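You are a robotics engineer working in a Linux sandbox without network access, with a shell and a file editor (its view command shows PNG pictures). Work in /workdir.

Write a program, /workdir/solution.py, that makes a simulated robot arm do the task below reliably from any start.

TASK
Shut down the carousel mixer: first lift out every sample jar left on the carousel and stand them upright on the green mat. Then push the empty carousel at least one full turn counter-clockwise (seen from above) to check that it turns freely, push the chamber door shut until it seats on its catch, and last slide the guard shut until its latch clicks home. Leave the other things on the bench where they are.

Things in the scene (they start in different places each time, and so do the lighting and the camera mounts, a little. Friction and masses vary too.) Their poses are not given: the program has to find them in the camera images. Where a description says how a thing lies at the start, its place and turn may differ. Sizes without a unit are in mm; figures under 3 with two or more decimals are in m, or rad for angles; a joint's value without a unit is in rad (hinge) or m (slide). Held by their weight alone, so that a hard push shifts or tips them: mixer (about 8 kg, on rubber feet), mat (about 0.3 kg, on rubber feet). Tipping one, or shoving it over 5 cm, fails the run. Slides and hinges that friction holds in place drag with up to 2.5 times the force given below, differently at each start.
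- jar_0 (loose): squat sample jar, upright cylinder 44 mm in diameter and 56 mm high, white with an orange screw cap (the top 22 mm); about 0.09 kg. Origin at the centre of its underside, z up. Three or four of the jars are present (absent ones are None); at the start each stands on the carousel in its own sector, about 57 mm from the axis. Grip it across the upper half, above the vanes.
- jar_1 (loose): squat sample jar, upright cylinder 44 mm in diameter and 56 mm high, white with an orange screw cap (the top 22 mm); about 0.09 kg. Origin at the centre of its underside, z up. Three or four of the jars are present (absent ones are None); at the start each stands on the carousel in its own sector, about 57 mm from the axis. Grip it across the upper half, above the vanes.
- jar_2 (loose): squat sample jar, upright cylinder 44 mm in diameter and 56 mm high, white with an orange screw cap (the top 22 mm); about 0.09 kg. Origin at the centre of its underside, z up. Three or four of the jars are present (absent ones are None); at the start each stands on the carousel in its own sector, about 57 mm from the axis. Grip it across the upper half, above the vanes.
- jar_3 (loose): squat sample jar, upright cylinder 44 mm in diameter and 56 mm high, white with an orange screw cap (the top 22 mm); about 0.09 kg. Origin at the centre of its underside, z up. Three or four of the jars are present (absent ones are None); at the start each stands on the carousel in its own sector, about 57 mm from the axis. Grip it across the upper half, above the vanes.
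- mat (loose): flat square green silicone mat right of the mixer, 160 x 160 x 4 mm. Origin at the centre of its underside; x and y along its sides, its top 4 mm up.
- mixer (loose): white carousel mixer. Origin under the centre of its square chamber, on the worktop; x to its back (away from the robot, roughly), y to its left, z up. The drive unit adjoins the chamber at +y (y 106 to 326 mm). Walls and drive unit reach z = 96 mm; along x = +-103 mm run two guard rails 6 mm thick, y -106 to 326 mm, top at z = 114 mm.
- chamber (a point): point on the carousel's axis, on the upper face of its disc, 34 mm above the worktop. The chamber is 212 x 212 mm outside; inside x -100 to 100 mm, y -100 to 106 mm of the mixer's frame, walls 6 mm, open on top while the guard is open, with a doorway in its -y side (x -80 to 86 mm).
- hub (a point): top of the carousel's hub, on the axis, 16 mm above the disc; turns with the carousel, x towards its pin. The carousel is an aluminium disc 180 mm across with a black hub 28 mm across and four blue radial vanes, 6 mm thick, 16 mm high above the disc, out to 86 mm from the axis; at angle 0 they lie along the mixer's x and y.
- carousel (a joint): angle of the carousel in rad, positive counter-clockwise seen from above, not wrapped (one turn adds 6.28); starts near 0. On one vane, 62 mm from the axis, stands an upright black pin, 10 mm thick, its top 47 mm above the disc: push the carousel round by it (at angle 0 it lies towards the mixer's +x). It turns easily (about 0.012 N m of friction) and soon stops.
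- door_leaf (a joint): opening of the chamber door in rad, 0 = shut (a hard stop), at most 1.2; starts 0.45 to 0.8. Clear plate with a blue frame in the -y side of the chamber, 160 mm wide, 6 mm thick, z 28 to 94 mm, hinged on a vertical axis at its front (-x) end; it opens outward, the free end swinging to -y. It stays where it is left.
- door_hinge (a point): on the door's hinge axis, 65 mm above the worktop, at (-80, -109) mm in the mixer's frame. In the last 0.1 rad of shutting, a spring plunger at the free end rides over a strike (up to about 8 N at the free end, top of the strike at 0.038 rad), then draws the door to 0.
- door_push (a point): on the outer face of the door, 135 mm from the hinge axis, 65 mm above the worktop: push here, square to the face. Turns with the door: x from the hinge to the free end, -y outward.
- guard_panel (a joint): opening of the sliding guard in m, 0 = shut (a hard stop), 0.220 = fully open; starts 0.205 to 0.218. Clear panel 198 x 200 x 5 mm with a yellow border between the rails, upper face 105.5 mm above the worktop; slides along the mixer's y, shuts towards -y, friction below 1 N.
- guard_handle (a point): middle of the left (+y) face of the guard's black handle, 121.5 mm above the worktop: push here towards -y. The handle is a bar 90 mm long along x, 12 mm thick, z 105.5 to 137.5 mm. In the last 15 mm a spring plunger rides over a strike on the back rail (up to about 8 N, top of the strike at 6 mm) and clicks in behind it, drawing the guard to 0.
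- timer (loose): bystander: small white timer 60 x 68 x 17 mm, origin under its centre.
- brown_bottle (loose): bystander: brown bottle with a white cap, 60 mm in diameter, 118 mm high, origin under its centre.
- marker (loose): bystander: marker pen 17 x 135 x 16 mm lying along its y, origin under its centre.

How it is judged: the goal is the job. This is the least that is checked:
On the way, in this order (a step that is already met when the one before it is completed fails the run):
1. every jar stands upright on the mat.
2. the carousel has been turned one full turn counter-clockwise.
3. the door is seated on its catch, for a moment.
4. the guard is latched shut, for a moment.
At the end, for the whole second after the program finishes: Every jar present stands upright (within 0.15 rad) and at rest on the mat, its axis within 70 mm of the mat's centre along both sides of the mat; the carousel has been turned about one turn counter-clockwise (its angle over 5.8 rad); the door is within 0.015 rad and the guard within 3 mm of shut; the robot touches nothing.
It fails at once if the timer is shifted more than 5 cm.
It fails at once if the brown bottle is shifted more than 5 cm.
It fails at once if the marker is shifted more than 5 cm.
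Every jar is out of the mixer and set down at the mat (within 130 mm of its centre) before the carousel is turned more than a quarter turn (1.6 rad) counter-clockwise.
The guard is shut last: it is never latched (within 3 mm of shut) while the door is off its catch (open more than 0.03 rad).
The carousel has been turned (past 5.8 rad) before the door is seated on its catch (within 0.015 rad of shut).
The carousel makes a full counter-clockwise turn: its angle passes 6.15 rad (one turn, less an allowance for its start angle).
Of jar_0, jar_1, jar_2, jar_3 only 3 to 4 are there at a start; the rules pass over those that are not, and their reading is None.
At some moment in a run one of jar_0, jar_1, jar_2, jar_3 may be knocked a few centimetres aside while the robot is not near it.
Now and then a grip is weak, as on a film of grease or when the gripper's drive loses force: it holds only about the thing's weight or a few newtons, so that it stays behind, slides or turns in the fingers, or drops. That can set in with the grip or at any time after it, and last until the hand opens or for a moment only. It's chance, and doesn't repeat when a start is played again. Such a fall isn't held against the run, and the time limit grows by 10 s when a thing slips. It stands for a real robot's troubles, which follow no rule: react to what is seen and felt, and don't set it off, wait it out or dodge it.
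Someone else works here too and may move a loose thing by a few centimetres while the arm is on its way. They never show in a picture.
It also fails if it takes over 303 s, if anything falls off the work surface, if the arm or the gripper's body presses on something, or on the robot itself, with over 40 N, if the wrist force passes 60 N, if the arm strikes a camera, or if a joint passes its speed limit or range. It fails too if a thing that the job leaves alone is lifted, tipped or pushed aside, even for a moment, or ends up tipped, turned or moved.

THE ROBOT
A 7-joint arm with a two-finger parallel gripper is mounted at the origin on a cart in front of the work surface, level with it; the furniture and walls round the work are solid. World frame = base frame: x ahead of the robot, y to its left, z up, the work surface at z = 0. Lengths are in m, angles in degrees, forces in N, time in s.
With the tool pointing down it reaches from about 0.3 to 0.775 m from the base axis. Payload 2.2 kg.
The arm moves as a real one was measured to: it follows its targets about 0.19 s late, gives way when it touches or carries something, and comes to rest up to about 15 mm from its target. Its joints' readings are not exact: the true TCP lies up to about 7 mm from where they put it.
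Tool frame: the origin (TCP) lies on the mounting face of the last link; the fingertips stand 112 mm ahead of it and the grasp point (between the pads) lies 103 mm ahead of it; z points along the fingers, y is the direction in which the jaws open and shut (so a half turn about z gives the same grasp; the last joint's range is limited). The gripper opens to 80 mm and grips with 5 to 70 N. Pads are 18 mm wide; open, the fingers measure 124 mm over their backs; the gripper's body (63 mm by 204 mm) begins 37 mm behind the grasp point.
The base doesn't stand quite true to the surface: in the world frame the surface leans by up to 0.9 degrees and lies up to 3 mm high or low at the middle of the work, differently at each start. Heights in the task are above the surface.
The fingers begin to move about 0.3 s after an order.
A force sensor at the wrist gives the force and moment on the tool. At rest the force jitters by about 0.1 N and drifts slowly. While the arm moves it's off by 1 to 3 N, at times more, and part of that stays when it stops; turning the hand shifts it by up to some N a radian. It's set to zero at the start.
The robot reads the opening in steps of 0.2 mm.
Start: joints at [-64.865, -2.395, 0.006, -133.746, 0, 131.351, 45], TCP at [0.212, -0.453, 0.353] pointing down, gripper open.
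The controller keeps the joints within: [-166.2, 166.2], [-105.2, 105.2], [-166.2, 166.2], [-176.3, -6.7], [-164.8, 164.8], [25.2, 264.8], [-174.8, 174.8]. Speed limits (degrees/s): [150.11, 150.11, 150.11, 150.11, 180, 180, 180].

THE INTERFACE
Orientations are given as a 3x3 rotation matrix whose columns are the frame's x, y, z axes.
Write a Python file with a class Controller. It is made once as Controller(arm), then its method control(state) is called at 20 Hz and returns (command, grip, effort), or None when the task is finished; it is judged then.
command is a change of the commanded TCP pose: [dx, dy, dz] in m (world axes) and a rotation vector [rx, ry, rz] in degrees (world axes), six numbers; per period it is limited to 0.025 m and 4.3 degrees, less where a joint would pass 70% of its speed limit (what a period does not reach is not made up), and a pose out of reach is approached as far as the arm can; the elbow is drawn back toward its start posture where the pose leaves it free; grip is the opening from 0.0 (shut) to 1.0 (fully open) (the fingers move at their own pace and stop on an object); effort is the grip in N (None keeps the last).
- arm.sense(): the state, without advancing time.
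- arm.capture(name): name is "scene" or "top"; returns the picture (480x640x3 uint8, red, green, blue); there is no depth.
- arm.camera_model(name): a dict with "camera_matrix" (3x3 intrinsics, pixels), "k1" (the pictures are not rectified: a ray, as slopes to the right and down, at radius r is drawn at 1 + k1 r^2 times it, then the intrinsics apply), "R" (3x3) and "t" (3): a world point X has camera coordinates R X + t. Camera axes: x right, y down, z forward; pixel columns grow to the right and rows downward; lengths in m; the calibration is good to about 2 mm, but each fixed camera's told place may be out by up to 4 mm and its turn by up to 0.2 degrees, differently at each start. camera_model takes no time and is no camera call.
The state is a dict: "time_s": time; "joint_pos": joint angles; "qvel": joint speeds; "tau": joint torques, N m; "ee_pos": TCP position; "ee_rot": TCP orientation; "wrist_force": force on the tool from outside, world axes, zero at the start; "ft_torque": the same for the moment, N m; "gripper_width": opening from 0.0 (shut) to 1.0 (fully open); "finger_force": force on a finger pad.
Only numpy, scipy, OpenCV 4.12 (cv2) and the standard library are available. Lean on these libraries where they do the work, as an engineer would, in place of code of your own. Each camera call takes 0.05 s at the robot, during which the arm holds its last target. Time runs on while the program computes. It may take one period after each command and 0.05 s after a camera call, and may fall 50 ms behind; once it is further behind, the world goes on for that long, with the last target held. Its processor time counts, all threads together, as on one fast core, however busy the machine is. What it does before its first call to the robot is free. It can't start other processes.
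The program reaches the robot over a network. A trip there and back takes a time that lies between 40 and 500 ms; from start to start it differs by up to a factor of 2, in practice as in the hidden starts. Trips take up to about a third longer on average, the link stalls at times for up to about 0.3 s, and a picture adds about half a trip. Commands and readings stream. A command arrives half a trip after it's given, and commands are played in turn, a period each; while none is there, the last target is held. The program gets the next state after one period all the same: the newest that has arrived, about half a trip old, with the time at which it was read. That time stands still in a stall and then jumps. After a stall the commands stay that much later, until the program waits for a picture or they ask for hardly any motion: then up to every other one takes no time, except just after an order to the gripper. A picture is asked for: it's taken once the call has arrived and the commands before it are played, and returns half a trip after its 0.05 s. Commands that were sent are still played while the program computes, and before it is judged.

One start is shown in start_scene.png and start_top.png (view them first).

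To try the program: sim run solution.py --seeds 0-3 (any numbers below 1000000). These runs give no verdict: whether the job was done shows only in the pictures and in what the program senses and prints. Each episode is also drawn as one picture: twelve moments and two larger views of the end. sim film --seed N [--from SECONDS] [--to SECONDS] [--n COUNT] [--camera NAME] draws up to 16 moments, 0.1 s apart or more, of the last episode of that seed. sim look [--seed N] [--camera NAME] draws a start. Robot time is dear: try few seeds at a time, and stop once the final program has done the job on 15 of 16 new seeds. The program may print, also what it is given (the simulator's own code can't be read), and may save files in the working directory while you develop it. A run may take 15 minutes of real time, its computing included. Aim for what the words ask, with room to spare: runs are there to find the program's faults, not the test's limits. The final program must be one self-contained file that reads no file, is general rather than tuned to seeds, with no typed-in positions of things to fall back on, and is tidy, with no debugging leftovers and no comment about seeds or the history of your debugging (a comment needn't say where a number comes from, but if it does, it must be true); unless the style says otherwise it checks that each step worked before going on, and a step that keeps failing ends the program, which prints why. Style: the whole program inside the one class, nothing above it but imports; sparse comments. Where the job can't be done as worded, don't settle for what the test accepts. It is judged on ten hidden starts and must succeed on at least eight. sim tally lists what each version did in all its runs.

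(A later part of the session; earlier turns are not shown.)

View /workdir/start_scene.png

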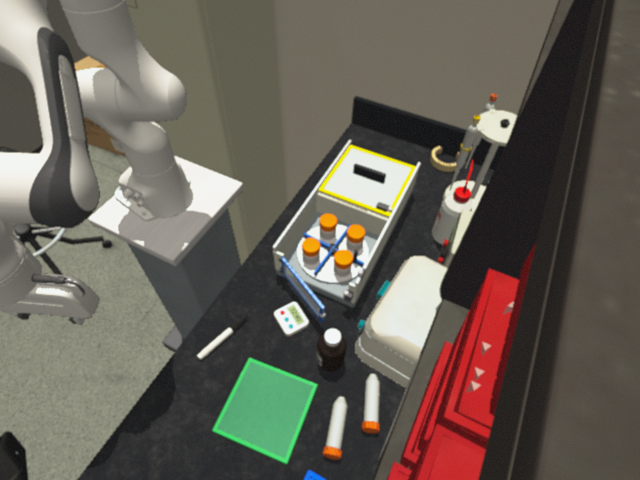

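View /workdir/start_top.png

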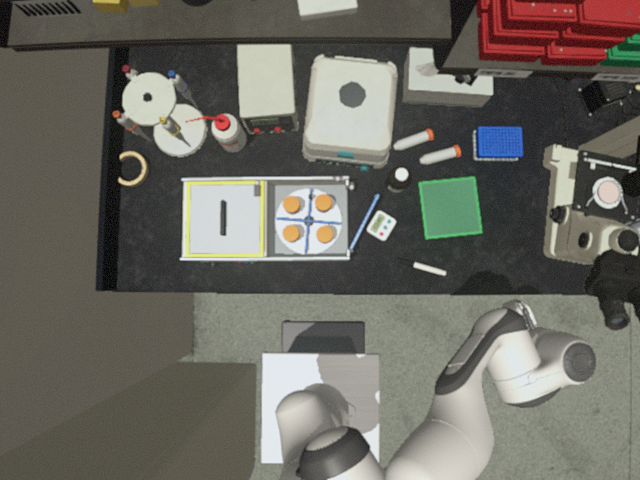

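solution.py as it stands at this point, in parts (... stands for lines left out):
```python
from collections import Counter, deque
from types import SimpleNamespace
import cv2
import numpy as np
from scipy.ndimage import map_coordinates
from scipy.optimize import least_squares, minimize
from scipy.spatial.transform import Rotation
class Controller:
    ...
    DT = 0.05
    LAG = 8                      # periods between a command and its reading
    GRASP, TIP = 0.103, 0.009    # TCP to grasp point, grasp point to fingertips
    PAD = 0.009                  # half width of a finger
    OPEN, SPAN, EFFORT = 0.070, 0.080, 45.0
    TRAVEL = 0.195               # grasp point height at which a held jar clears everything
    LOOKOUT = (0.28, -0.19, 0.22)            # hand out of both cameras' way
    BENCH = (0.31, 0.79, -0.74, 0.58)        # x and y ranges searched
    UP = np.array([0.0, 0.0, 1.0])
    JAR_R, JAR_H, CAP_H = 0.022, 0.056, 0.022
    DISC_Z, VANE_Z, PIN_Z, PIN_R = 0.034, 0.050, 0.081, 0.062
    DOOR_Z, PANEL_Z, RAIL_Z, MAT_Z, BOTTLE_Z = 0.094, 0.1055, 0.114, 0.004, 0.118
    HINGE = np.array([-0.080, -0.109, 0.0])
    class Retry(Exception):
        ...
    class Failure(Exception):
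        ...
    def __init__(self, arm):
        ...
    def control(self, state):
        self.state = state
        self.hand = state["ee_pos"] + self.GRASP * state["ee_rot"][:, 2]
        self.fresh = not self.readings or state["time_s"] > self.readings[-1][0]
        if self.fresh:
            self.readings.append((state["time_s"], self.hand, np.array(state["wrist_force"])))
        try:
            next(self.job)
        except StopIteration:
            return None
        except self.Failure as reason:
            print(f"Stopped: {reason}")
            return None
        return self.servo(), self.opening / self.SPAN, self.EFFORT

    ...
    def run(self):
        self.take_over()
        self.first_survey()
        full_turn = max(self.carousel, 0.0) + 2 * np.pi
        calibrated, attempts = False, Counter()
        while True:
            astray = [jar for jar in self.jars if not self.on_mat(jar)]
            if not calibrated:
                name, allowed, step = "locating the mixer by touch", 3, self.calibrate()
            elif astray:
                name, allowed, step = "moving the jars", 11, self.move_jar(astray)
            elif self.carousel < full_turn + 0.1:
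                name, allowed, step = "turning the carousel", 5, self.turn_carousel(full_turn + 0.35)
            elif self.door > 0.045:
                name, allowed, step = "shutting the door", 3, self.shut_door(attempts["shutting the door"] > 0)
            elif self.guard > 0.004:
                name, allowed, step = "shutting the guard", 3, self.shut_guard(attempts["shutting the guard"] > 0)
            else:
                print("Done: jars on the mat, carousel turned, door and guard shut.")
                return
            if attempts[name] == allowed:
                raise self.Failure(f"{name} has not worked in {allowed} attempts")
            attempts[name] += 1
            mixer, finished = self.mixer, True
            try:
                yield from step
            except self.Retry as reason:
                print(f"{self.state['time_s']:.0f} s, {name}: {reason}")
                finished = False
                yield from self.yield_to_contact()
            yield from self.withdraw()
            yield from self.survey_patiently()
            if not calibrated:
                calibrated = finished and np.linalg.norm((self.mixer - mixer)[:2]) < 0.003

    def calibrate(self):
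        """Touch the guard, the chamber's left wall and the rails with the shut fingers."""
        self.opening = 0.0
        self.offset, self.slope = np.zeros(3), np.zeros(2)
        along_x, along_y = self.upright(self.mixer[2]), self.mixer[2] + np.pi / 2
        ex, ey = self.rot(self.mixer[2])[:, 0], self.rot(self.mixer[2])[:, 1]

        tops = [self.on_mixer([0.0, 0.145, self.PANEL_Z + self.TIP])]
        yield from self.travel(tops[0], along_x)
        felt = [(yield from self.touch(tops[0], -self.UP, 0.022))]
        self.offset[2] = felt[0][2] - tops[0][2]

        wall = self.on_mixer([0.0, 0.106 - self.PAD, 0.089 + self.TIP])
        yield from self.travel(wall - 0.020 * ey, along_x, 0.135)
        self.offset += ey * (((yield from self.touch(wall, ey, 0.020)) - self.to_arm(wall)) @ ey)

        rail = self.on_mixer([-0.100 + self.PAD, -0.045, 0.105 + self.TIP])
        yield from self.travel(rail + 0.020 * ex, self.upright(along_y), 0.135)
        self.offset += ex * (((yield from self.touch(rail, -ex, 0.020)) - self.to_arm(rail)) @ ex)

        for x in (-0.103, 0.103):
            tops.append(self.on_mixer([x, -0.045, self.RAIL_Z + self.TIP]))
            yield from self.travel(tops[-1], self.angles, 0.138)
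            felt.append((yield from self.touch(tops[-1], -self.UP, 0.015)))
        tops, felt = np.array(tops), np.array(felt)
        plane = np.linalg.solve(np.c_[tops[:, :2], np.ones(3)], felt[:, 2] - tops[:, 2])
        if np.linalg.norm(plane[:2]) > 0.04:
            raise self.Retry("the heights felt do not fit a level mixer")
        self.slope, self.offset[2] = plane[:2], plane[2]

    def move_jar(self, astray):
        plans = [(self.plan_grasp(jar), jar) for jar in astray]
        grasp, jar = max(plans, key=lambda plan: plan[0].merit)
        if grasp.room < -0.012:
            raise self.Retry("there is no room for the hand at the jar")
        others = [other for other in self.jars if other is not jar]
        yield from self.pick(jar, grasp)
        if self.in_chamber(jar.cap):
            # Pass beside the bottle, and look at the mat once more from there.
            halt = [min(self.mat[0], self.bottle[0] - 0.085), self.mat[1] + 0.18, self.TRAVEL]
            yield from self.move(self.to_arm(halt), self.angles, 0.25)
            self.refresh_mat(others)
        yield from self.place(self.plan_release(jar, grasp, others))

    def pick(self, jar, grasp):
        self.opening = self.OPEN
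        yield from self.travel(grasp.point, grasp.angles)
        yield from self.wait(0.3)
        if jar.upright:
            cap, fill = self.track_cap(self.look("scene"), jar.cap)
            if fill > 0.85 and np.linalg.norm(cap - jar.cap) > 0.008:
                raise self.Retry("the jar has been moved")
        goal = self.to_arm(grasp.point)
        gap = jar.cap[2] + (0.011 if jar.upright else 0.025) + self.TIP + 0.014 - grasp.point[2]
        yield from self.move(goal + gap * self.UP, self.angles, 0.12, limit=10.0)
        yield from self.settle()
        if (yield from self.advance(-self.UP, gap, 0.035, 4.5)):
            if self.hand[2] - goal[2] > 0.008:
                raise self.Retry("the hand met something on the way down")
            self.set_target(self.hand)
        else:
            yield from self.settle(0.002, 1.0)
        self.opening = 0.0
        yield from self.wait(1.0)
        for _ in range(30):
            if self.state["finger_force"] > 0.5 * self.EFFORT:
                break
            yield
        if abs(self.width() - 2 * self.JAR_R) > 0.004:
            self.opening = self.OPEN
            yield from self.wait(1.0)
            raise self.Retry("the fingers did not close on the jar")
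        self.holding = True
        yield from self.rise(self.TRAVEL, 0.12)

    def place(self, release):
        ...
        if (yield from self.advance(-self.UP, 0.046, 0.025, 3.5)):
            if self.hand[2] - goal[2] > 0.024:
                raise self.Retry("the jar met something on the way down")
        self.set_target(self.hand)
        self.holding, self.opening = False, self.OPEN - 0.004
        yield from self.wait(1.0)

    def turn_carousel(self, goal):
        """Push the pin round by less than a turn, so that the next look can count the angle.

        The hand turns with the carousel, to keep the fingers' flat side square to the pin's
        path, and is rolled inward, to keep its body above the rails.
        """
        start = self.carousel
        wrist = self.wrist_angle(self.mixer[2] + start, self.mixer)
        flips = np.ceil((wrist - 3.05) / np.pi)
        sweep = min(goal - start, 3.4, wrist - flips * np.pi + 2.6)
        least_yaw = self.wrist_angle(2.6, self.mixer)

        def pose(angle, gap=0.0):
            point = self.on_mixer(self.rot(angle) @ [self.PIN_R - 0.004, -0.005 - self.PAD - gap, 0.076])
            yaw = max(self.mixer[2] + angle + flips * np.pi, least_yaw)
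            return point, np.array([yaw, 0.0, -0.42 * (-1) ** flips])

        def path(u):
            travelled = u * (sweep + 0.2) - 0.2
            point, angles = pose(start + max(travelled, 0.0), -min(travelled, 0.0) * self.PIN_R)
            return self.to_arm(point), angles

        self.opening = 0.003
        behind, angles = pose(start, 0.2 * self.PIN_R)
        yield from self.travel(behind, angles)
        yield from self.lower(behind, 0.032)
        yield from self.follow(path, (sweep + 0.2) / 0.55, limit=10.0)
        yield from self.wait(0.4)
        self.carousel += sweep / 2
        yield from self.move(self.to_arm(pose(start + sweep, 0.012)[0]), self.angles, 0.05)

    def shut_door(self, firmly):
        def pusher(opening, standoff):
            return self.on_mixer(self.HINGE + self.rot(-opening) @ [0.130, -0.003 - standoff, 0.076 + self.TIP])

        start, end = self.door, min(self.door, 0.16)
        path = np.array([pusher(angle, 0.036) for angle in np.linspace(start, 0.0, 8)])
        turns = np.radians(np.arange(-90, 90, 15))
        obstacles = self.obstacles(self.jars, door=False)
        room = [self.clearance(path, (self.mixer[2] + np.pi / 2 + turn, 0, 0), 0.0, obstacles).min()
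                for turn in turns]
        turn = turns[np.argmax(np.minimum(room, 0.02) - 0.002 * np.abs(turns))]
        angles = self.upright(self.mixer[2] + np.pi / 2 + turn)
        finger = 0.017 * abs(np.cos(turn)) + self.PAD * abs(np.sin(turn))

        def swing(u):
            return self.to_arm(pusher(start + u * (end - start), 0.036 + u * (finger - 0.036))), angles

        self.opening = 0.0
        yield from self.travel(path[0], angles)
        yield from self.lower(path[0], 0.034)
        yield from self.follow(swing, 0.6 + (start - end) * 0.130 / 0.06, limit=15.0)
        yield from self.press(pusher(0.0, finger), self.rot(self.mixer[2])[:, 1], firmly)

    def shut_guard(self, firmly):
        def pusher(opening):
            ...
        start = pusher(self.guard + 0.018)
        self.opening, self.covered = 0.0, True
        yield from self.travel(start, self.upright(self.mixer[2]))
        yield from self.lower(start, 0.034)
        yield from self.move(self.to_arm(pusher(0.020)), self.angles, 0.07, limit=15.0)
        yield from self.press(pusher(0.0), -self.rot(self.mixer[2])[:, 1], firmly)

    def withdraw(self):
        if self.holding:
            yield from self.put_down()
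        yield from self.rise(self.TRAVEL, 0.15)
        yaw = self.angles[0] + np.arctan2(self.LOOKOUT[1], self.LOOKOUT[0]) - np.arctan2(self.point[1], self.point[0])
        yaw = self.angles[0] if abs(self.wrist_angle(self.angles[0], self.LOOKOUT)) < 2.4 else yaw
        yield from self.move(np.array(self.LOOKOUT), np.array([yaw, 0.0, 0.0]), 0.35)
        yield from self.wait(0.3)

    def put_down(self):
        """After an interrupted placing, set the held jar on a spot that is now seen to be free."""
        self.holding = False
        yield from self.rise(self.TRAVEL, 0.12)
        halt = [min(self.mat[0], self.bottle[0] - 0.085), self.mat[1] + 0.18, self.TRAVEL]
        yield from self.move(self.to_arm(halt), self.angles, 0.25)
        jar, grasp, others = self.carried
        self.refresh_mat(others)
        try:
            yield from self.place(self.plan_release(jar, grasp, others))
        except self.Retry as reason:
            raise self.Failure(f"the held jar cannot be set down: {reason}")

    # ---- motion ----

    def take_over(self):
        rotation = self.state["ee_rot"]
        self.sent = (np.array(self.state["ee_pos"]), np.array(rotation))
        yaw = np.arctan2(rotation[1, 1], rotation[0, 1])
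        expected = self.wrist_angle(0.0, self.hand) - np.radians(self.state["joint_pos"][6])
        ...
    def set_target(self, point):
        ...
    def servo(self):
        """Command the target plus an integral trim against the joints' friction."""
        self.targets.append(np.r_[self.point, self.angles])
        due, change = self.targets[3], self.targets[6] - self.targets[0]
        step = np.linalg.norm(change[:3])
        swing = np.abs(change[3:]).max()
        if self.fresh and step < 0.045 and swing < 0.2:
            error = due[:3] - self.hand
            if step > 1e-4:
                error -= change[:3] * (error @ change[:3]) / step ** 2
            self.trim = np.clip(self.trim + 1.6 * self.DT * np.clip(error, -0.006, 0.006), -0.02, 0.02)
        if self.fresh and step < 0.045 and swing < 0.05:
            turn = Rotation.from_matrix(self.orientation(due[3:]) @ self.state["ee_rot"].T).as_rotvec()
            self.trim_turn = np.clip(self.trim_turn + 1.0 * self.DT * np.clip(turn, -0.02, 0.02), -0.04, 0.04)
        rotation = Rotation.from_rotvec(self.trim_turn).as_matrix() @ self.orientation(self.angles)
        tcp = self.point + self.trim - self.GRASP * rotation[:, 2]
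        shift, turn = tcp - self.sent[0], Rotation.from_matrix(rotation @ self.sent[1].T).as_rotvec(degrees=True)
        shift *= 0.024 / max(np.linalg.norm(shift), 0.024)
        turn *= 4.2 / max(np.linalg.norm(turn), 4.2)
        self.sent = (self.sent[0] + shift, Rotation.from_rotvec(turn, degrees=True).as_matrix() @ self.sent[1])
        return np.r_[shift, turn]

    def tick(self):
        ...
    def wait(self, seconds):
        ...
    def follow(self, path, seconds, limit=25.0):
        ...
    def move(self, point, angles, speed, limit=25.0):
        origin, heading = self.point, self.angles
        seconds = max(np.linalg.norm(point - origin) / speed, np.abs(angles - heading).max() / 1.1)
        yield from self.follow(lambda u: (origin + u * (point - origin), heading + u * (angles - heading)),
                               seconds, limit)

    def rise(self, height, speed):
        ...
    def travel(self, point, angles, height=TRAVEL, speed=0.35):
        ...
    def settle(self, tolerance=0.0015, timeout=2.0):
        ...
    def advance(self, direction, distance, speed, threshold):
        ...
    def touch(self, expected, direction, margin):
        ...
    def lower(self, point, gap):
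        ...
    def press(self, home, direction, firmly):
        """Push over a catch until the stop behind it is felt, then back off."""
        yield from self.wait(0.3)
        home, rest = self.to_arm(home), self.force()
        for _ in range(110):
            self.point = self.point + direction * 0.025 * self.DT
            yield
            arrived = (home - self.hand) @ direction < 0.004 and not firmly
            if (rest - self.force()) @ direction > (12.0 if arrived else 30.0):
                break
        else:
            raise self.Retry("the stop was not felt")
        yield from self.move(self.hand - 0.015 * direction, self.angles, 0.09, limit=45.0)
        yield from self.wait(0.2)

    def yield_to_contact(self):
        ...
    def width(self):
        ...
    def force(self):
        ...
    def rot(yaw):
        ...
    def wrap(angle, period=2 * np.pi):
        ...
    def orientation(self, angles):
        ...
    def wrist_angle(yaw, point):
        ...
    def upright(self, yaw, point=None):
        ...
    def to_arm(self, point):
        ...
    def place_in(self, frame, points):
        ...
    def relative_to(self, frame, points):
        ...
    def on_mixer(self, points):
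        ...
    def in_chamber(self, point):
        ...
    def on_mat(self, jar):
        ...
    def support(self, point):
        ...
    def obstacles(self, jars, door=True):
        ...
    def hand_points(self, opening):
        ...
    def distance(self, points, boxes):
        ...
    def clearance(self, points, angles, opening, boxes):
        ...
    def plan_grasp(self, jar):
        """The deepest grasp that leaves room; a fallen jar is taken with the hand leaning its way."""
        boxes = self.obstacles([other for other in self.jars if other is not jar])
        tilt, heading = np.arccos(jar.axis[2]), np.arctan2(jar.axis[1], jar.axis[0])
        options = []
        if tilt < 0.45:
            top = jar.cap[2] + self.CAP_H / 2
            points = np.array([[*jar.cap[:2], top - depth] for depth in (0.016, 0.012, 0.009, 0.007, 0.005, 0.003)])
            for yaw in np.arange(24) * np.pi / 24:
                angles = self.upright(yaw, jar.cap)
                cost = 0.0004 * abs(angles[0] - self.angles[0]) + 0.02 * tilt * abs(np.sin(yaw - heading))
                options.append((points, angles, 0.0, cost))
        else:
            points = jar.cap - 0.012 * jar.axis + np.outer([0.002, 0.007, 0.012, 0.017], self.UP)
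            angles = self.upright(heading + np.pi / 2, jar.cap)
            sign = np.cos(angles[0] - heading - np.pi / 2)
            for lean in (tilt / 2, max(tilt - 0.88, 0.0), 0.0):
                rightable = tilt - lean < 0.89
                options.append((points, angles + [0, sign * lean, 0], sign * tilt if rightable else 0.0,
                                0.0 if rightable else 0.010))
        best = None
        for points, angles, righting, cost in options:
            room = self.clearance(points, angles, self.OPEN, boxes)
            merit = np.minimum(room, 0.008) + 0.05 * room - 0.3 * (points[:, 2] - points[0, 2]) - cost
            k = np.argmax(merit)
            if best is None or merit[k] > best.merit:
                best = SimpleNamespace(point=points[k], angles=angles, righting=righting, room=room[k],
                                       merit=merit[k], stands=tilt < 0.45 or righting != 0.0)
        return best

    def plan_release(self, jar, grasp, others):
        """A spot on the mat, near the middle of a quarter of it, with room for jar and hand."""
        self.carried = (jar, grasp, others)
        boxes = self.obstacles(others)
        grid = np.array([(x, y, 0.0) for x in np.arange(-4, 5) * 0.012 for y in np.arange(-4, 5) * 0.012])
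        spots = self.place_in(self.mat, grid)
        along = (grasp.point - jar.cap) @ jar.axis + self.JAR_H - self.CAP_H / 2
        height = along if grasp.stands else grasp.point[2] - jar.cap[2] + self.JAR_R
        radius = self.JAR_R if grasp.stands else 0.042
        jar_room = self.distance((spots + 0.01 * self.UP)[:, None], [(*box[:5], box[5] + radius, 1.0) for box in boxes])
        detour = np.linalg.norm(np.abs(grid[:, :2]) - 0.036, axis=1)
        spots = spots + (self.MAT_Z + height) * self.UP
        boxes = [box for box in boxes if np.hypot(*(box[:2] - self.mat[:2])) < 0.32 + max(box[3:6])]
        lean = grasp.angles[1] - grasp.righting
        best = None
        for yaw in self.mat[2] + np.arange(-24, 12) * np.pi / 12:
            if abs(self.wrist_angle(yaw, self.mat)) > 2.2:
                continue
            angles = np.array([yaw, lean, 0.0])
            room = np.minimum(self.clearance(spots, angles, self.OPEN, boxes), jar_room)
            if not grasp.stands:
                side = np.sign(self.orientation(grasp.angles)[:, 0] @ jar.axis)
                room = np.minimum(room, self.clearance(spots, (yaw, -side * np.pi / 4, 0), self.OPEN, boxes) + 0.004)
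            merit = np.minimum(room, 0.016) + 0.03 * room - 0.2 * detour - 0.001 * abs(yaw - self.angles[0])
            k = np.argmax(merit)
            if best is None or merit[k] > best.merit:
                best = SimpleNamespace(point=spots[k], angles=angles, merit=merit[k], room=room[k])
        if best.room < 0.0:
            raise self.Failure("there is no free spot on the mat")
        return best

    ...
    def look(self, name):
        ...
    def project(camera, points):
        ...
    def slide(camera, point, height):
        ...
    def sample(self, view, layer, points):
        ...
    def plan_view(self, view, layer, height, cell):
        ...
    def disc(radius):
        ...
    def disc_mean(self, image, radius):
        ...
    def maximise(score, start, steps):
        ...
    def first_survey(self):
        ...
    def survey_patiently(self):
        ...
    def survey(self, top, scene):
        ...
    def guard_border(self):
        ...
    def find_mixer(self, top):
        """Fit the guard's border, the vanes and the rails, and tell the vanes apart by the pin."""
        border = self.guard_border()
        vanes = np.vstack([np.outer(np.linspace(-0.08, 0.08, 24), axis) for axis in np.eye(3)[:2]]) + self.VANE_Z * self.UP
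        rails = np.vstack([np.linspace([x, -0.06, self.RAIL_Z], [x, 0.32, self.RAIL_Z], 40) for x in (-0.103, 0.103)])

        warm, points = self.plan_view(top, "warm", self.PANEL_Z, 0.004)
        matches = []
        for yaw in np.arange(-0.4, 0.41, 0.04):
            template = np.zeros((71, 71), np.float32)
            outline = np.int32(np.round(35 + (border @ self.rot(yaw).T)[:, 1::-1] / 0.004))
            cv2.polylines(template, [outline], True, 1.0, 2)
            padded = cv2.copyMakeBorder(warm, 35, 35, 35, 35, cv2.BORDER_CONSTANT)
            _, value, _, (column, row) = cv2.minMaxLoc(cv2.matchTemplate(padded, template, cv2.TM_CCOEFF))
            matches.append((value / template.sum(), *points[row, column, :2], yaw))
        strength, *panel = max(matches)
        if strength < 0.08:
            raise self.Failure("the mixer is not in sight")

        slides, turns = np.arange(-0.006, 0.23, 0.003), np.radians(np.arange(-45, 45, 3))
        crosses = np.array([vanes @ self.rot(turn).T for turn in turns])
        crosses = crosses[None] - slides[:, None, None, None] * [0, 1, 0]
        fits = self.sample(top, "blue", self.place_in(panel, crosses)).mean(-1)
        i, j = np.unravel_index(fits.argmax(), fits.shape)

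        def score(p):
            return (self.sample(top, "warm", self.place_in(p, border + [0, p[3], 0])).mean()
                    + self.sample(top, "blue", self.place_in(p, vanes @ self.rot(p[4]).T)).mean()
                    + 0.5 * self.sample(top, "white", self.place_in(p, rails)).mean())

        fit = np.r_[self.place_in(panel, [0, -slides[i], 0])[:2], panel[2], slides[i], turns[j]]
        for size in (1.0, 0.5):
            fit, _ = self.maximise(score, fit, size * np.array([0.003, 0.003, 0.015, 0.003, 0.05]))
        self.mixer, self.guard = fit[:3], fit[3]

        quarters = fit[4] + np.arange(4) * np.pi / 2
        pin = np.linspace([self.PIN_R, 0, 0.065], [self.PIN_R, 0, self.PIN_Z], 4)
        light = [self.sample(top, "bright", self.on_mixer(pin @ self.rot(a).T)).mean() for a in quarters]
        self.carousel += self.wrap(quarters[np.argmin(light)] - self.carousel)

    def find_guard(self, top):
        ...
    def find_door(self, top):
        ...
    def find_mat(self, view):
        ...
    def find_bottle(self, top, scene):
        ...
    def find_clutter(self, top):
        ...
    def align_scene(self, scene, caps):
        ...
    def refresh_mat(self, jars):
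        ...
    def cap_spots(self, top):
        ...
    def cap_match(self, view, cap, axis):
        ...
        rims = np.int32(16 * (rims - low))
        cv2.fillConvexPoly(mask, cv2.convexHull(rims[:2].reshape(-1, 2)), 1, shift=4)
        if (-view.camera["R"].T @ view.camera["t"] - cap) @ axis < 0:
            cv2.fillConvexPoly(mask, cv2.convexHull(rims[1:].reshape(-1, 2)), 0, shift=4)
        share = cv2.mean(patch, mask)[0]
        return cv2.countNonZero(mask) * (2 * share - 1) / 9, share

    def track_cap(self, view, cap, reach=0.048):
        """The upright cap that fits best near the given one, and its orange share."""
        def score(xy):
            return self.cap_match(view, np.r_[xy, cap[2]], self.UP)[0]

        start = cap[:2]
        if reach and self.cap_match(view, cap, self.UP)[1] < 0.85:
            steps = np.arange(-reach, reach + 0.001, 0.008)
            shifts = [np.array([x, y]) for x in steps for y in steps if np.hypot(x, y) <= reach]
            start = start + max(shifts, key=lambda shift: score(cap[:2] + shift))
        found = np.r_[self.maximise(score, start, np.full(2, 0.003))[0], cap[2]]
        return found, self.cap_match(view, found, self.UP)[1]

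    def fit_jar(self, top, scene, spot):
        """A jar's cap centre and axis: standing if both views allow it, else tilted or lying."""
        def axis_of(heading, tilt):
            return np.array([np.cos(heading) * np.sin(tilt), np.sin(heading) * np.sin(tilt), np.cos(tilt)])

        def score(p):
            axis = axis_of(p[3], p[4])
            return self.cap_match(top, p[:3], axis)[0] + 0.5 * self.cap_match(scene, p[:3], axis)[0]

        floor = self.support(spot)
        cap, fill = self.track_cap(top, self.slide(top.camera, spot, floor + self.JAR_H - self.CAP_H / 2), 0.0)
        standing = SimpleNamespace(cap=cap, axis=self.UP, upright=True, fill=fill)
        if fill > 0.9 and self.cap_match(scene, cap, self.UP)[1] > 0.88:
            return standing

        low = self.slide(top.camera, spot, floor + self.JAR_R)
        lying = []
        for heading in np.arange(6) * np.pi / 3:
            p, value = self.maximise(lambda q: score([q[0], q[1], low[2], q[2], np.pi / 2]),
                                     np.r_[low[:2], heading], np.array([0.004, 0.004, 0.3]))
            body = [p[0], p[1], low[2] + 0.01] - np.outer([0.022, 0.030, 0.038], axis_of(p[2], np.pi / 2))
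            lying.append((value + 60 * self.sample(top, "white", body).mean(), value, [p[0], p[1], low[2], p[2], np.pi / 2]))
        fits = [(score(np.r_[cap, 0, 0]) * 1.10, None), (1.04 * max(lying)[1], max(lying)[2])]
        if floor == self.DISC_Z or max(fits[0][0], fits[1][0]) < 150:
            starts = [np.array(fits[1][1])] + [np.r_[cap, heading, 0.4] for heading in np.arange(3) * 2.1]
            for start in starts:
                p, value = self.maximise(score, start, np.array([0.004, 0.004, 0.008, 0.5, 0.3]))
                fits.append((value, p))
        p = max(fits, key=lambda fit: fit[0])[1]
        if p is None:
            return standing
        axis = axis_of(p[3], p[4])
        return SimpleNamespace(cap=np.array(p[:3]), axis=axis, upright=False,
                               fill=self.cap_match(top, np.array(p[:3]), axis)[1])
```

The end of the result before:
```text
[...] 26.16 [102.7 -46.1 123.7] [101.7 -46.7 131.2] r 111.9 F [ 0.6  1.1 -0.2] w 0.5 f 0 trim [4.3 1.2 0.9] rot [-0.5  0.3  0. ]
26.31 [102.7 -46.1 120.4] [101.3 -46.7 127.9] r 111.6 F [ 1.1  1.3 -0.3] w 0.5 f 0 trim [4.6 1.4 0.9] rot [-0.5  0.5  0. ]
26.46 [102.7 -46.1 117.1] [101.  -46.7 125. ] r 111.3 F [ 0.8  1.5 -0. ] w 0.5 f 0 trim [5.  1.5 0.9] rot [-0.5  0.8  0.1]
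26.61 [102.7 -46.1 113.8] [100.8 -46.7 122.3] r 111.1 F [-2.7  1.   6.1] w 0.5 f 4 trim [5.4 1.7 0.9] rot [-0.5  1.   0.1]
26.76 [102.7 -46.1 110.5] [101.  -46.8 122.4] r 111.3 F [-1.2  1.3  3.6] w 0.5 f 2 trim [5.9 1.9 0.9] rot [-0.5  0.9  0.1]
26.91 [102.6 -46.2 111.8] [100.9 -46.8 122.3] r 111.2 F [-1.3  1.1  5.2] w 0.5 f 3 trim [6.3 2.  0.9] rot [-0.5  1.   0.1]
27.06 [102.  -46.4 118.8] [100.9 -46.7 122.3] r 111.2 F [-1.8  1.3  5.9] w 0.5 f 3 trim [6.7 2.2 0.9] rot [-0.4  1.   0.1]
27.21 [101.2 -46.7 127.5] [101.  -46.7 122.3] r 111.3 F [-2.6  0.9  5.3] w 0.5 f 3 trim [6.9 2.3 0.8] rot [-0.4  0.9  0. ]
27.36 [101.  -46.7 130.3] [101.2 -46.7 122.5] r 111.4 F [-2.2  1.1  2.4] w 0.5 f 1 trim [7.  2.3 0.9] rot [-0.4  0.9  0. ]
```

```bash
cd /workdir; python3 - <<'E'
s=open('solution.py').read()
def between(a,b,new):
    global s
    i=s.index(a);j=s.index(b,i);s=s[:i]+new+s[j:]
def rep(a,b):
    global s
    assert a in s,a
    s=s.replace(a,b)
between('        along_x, along_y =','        for x in (-0.103','''        ex, ey = self.rot(self.mixer[2])[:, 0], self.rot(self.mixer[2])[:, 1]

        tops = [self.on_mixer([0.0, 0.145, self.PANEL_Z + self.TIP])]
        yield from self.travel(tops[0], self.upright(self.mixer[2] + np.pi / 2))
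        felt = [(yield from self.touch(tops[0], -self.UP, 0.022))]
        self.offset[2] = felt[0][2] - tops[0][2]

        rail = self.on_mixer([-0.100 + self.PAD, 0.030, 0.107 + self.TIP])
        yield from self.travel(rail + 0.022 * ex, self.angles, 0.135)
        self.offset += ex * (((yield from self.touch(rail, -ex, 0.022)) - self.to_arm(rail)) @ ex)

        wall = self.on_mixer([0.0, 0.106 - self.PAD, 0.089 + self.TIP])
        yield from self.travel(wall - 0.020 * ey, self.upright(self.mixer[2]), 0.135)
        self.offset += ey * (((yield from self.touch(wall, ey, 0.020)) - self.to_arm(wall)) @ ey)

''')
rep("self.angles, 0.138)","self.angles, 0.146)")
rep("the guard, the chamber's left wall and the rails","the guard, the rails and the chamber's left wall")
between('        others = [other for other in self.jars if other is not jar]\n        yield from self.pick','    def pick','''        yield from self.pick(jar, grasp)
        for last in (False, False, True):
            try:
                yield from self.deliver(jar, grasp, last)
                return
            except self.Retry as reason:
                if not self.holding:
                    raise
                self.report(reason)
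                yield from self.yield_to_contact()
                if not self.holding:
                    return
        raise self.Failure("the held jar cannot be set down on the mat")

''')
between('        self.opening = 0.0\n        yield from self.wait(1.0)\n        for _ in range(30)','    def turn_carousel','''        for last in (False, False, True):
            yield from self.close()
            gripped = abs(self.width() - 2 * self.JAR_R) < 0.004
            if gripped and (last or self.state["finger_force"] > 0.5 * self.EFFORT):
                self.holding = True
                return
            self.opening = self.OPEN
            yield from self.wait(0.9)
            if not gripped:
                raise self.Retry("the fingers did not close on the jar")
            self.report("the grip feels weak, gripping again")

    def close(self):
        self.opening = 0.0
        widths = deque(maxlen=4)
        for _ in range(50):
            yield
            if self.fresh:
                widths.append(self.width())
            if len(widths) == 4 and np.ptp(widths) < 0.001 and widths[-1] < self.OPEN - 0.008:
                return

    def deliver(self, jar, grasp, last):
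        """Carry the held jar past the bottle, look at the mat on the way, and set it down."""
        others = [other for other in self.jars if other is not jar]
        halt = [min(self.mat[0], self.bottle[0] - 0.085), self.mat[1] + 0.18]
        yield from self.travel(halt, self.angles, speed=0.25)
        self.refresh_mat(others)
        release = self.plan_release(jar, grasp, others)
        yield from self.travel(release.point, release.angles, speed=0.25)
        yield from self.wait(0.2)
        mat = self.find_mat(self.look("scene"))
        if not last and mat is not None and np.linalg.norm(mat[:2] - self.mat[:2]) > 0.010:
            raise self.Retry("the mat has been moved")
        goal = self.to_arm(release.point)
        yield from self.move(goal + 0.026 * self.UP, self.angles, 0.14, limit=10.0)
        yield from self.settle(0.003, 1.0)
        if (yield from self.advance(-self.UP, 0.042, 0.025, 3.5)) and self.hand[2] - goal[2] > 0.024:
            raise self.Retry("the jar met something on the way down")
        self.set_target(self.hand)
        self.holding, self.opening = False, self.OPEN - 0.004
        yield from self.wait(1.0)

''')
between('    def withdraw','    # ---- motion','''    def withdraw(self):
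        yield from self.rise(self.TRAVEL, 0.15)
        yaw = np.clip(self.angles[0], self.wrist_angle(2.4, self.LOOKOUT), self.wrist_angle(-2.4, self.LOOKOUT))
        yield from self.move(np.array(self.LOOKOUT), np.array([yaw, 0.0, 0.0]), 0.35)
        yield from self.wait(0.3)

    def report(self, message):
        print(f"{self.state['time_s']:.0f} s: {message}")

''')
rep('''                print(f"{self.state['time_s']:.0f} s, {name}: {reason}")''','''                self.report(f"{name}: {reason}")''')
rep("except self.Failure as reason:\n            print","except (self.Failure, self.Retry) as reason:\n            print")
rep("        self.carried = (jar, grasp, others)\n","")
rep('''        seconds = max(np.linalg.norm(point - origin) / speed, np.abs(angles - heading).max() / 1.1)
''','''        wrist = self.wrist_angle(np.linspace(heading[0], angles[0], 9), np.linspace(origin, point, 9).T)
        seconds = max(np.linalg.norm(point - origin) / speed, np.linalg.norm(angles - heading) / 1.1,
                      8 * np.abs(np.diff(wrist)).max() / 1.4)
''')
rep("-0.02, 0.02)\n        if self.fresh","-0.025, 0.025)\n        if self.fresh")
rep("[0.130, -0.003 - standoff","[0.140, -0.003 - standoff")
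rep("(start - end) * 0.130","(start - end) * 0.140")
rep("12.0 if arrived else 30.0","12.0 if arrived else 34.0")
rep("np.minimum(room, 0.008) + 0.05 * room","np.minimum(room, 0.010) + 0.05 * room")
rep("        if best.room < 0.0:","        if best.room < -0.003:")
rep("fill > 0.9 and self.cap_match(scene, cap, self.UP)[1] > 0.88","fill > 0.88 and self.cap_match(scene, cap, self.UP)[1] > 0.88")
open('solution.py','w').write(s)
w=open('wrap.txt').read()
i=w.index("    def place(s,r)");j=w.index("    def track_cap")
w=w[:i]+'''    def plan_release(s,*a):
        r=Base.plan_release(s,*a); s.p('place',s.relative_to(s.mat,r.point),np.degrees(r.angles).round(),'room %.4f'%r.room); return r
'''+w[j:]
w=w.replace("'room %.4f'%g.room)","'room %.4f'%g.room,g.stands,j.axis)")
open('wrap.txt','w').write(w)
E
cat > drop.txt <<'E'

Logged = Controller
class Controller(Logged):
    n=0
    def deliver(s,jar,grasp,last):
        s.n+=1
        if s.n in DROPS:
            where,lean,z=DROPS[s.n]
            p=where(s)
            a=s.angles+[0,lean,0]
            yield from s.travel(p,a,speed=.25)
            yield from s.move(s.to_arm([p[0],p[1],z]),a,.12)
            yield from s.wait(.6)
            s.holding=False; s.opening=.08
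            yield from s.wait(1.5)
            raise s.Retry('TEST DROP')
        yield from Logged.deliver(s,jar,grasp,last)
    def turn_carousel(s,g):
        raise s.Failure('TEST END')
        yield
E
(cat solution.py wrap.txt drop.txt; echo "DROPS={1:(lambda s:[.47,-.2],-.9,.10),4:(lambda s:s.place_in(s.mat,[-.04,.04,0]),-.9,.11)}") > devd.py; sim run devd.py --seeds 3; cat logs/003.txt
```

```text
seed 3: ran (184.05 s, 3.12 s of it while the program computed)
  peaks (forces smoothed over 0.04 s; joint_speed as a share of its limit): {'wrist_N': 14.38, 'joint_speed': 0.47}; upsets: ['jar_2 knocked at 31.2 s', 'mat was moved 25 mm at 42.5 s']
  printed:
    46 s: moving the jars: TEST DROP
    97 s: moving the jars: the fingers did not close on the jar
    108 s: moving the jars: the fingers did not close on the jar
    120 s: moving the jars: the fingers did not close on the jar
    132 s: moving the jars: the fingers did not close on the jar
    143 s: moving the jars: the fingers did not close on the jar
    155 s: moving the jars: the fingers did not close on the jar
    167 s: moving the jars: the fingers did not close on the jar
    179 s: moving the jars: the fingers did not close on the jar
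    Stopped: moving the jars has not worked in 11 attempts
    /workdir/logs/003 182.0 SURVEY True [ 0.5211  0.1067 -0.0017] g 0.2128 c -0.133 d 0.604 mat [ 0.5287 -0.2923 -0.0535] b [ 0.583 -0.158] M[-116  -10   22]0.99 AX[-0.0279 -0.9996  0.    ] | M[-31 -32  49]0.98 | M[ 41 -33  49]0.97
seed 3 drawn, picture: /workdir/pics/film_22_3.png
1 run
0.0 SURVEY True [ 0.521   0.1065 -0.0017] g 0.2119 c -0.080 d 0.610 mat [ 0.5413 -0.3137 -0.054 ] b [ 0.583 -0.158] C[41 40 79]0.92 | C[-37  38  79]0.91 | C[-42 -44  79]0.90
6.2   adv [-0. -0. -1.] True at [  2.8504 147.0833 117.8065] dF [-2.8 -1.3  8. ]
6.9 touch [-0. -0. -1.] [2.854  2.0785 3.3065]
11.9   adv [-1.  0. -0.] True at [-87.2668  30.4412 112.9283] dF [ 4.6  0.5 -4.1]
12.7 touch [-1.  0. -0.] [3.7339 0.4348 0.2348]
18.9   adv [0. 1. 0.] True at [ -0.1275 100.6599  97.8267] dF [-2.2 -4.1  2.4]
19.6 touch [0. 1. 0.] [3.6118 3.6538 3.1333]
24.2   adv [-0. -0. -1.] True at [-102.758   -44.9707  119.7032] dF [-3.6 -0.7  7.2]
24.8 touch [-0. -0. -1.] [3.9814 3.6825 0.0097]
28.7   adv [-0. -0. -1.] True at [101.8415 -45.3496 124.1666] dF [-1.7 -0.   4.3]
29.4 touch [-0. -0. -1.] [2.5803 3.3059 4.4732]
29.4 cal [0.0037 0.0037 0.0025] [0.0217 0.0056]
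32.2 SURVEY True [ 0.521   0.1067 -0.0018] g 0.2127 c -0.132 d 0.618 mat [ 0.5412 -0.3137 -0.0526] b [ 0.583 -0.158] C[42 38 79]0.92 | C[-35  39  79]0.91 | C[-60 -29  79]0.91
32.2 pick [0.486  0.1461 0.083 ] [-45.   0.   0.] room 0.0120 True [0. 0. 1.]
35.0   track [-0.1 -1.3] 0.96
38.0   adv [-0. -0. -1.] False at [-33.2032  39.6634  86.2   ] dF [ 0.1  0.2 -0.3]
39.7 lifted w 0.0430 f 45.0
49.6 SURVEY True [ 0.521   0.1067 -0.0016] g 0.2129 c -0.132 d 0.606 mat [ 0.5286 -0.2923 -0.0535] b [ 0.583 -0.158] M[-133  -10   22]1.00 AX[-0.0822 -0.9966  0.    ] | C[42 38 79]0.92 | C[-60 -29  79]0.91
49.6 pick [0.4612 0.0781 0.083 ] [-75.   0.   0.] room 0.0117 True [0. 0. 1.]
52.1   track [ 0.5 -1.7] 0.96
55.0   adv [-0. -0. -1.] False at [-60.3681 -28.2807  85.4598] dF [ 0.  -0.  -0.4]
56.3 lifted w 0.0430 f 45.0
58.9 place [-0.036 -0.036  0.053] [-78.   0.   0.] room 0.0473
64.2   adv [-0. -0. -1.] True at [ -27.4776 -433.0887   51.7192] dF [-0.8  1.2  5.6]
68.1 SURVEY True [ 0.5211  0.1067 -0.0019] g 0.2129 c -0.133 d 0.610 mat [ 0.5287 -0.2926 -0.0571] b [ 0.583 -0.158] M[-134  -10   22]1.00 AX[-0.0403 -0.9992  0.    ] | M[-31 -32  49]0.98 | C[42 38 79]0.92
68.1 pick [0.5633 0.1448 0.085 ] [-128.    0.    0.] room 0.0100 True [0. 0. 1.]
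71.0   track [ 0.2 -1. ] 0.93
73.9   adv [-0. -0. -1.] False at [45.0054 38.6018 88.4574] dF [ 0.2 -0.3 -0.4]
75.6 lifted w 0.0430 f 45.0
78.4   track [-0.2  0.5] 0.98
78.4 place [ 0.036 -0.036  0.055] [-123.    0.    0.] room 0.0195
83.9   adv [-0. -0. -1.] True at [  43.8805 -438.3695   54.9657] dF [-0.9  0.6  4. ]
87.9 SURVEY True [ 0.521   0.1067 -0.002 ] g 0.2128 c -0.133 d 0.604 mat [ 0.5286 -0.2925 -0.0555] b [ 0.583 -0.158] M[-133  -10   22]1.00 AX[-0.0822 -0.9966  0.    ] | M[-31 -32  49]0.97 | M[ 41 -33  49]0.97
87.9 pick [ 0.3962 -0.2833  0.039 ] [-185.    0.    0.] room 0.0100 False [-0.0822 -0.9966  0.    ]
94.4   adv [-0. -0. -1.] False at [-125.0084 -389.6619   42.8709] dF [-0.3  0.1  0.6]
100.0 SURVEY True [ 0.5211  0.1067 -0.0018] g 0.2128 c -0.133 d 0.604 mat [ 0.5287 -0.2925 -0.0555] b [ 0.583 -0.158] M[-131  -10   22]1.00 AX[-0.0414 -0.9991  0.    ] | M[-31 -32  49]0.98 | M[ 41 -33  49]0.97
100.0 pick [ 0.398  -0.2832  0.039 ] [-182.    0.    0.] room 0.0100 False [-0.0414 -0.9991  0.    ]
106.0   adv [-0. -0. -1.] False at [-124.0466 -389.0937   40.0371] dF [-0.   0.  -0.1]
111.6 SURVEY True [ 0.5211  0.1067 -0.0017] g 0.2128 c -0.133 d 0.604 mat [ 0.5287 -0.2923 -0.0508] b [ 0.583 -0.158] M[-130   -9   22]1.00 AX[-0.0604 -0.9982  0.    ] | M[-32 -32  49]0.98 | M[ 40 -33  49]0.97
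111.6 pick [ 0.3993 -0.2831  0.039 ] [-183.    0.    0.] room 0.0100 False [-0.0604 -0.9982  0.    ]
117.6   adv [-0. -0. -1.] False at [-121.5212 -389.8062   42.1584] dF [ 0.3 -0.3  0.4]
123.3 SURVEY True [ 0.521   0.1067 -0.002 ] g 0.2128 c -0.133 d 0.604 mat [ 0.5288 -0.2925 -0.0555] b [ 0.583 -0.158] M[-125  -10   22]1.00 AX[-0.0859 -0.9963  0.    ] | M[-31 -32  49]0.98 | M[ 41 -33  49]0.97
123.3 pick [ 0.4044 -0.284   0.039 ] [-185.    0.    0.] room 0.0100 False [-0.0859 -0.9963  0.    ]
129.3   adv [-0. -0. -1.] False at [-117.4823 -389.6029   40.0179] dF [ 0.3  0.2 -0.3]
135.0 SURVEY True [ 0.5211  0.1067 -0.0017] g 0.2128 c -0.133 d 0.604 mat [ 0.5287 -0.2925 -0.0555] b [ 0.583 -0.158] M[-123  -11   22]1.00 AX[-0.0607 -0.9982  0.    ] | M[-31 -32  49]0.98 | M[ 41 -33  49]0.97
135.0 pick [ 0.4056 -0.2842  0.039 ] [-183.    0.    0.] room 0.0100 False [-0.0607 -0.9982  0.    ]
141.1   adv [-0. -0. -1.] False at [-116.0741 -389.1838   39.9904] dF [ 0.4  0.  -0.2]
146.8 SURVEY True [ 0.521   0.1067 -0.0018] g 0.2128 c -0.133 d 0.604 mat [ 0.5286 -0.2926 -0.0576] b [ 0.583 -0.158] M[-122  -11   22]1.00 AX[-0.0584 -0.9983  0.    ] | M[-31 -32  49]0.98 | M[ 41 -33  49]0.97
146.8 pick [ 0.4071 -0.2843  0.039 ] [-183.    0.    0.] room 0.0100 False [-0.0584 -0.9983  0.    ]
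152.9   adv [-0. -0. -1.] False at [-115.6622 -389.4193   40.8843] dF [-0.3  0.  -0.4]
158.7 SURVEY True [ 0.521   0.1067 -0.0017] g 0.2128 c -0.133 d 0.604 mat [ 0.5286 -0.2926 -0.0588] b [ 0.583 -0.158] M[-120  -11   22]1.00 AX[-0.0771 -0.997   0.    ] | M[-31 -32  49]0.97 | M[ 41 -33  49]0.97
158.7 pick [ 0.4094 -0.2842  0.039 ] [-184.    0.    0.] room 0.0100 False [-0.0771 -0.997   0.    ]
164.6   adv [-0. -0. -1.] False at [-111.9979 -390.1539   39.9575] dF [ 0.1  0.1 -0. ]
170.3 SURVEY True [ 0.521   0.1067 -0.0019] g 0.2128 c -0.133 d 0.604 mat [ 0.5289 -0.2924 -0.0535] b [ 0.583 -0.158] M[-118  -10   22]1.00 AX[-0.0365 -0.9993  0.    ] | M[-32 -32  49]0.98 | M[ 40 -33  49]0.97
170.3 pick [ 0.4109 -0.2844  0.039 ] [-182.    0.    0.] room 0.0100 False [-0.0365 -0.9993  0.    ]
176.3   adv [-0. -0. -1.] False at [-110.7873 -390.3555   39.9726] dF [-0.3  0.1  0.3]
182.0 SURVEY True [ 0.5211  0.1067 -0.0017] g 0.2128 c -0.133 d 0.604 mat [ 0.5287 -0.2923 -0.0535] b [ 0.583 -0.158] M[-116  -10   22]0.99 AX[-0.0279 -0.9996  0.    ] | M[-31 -32  49]0.98 | M[ 41 -33  49]0.97
```

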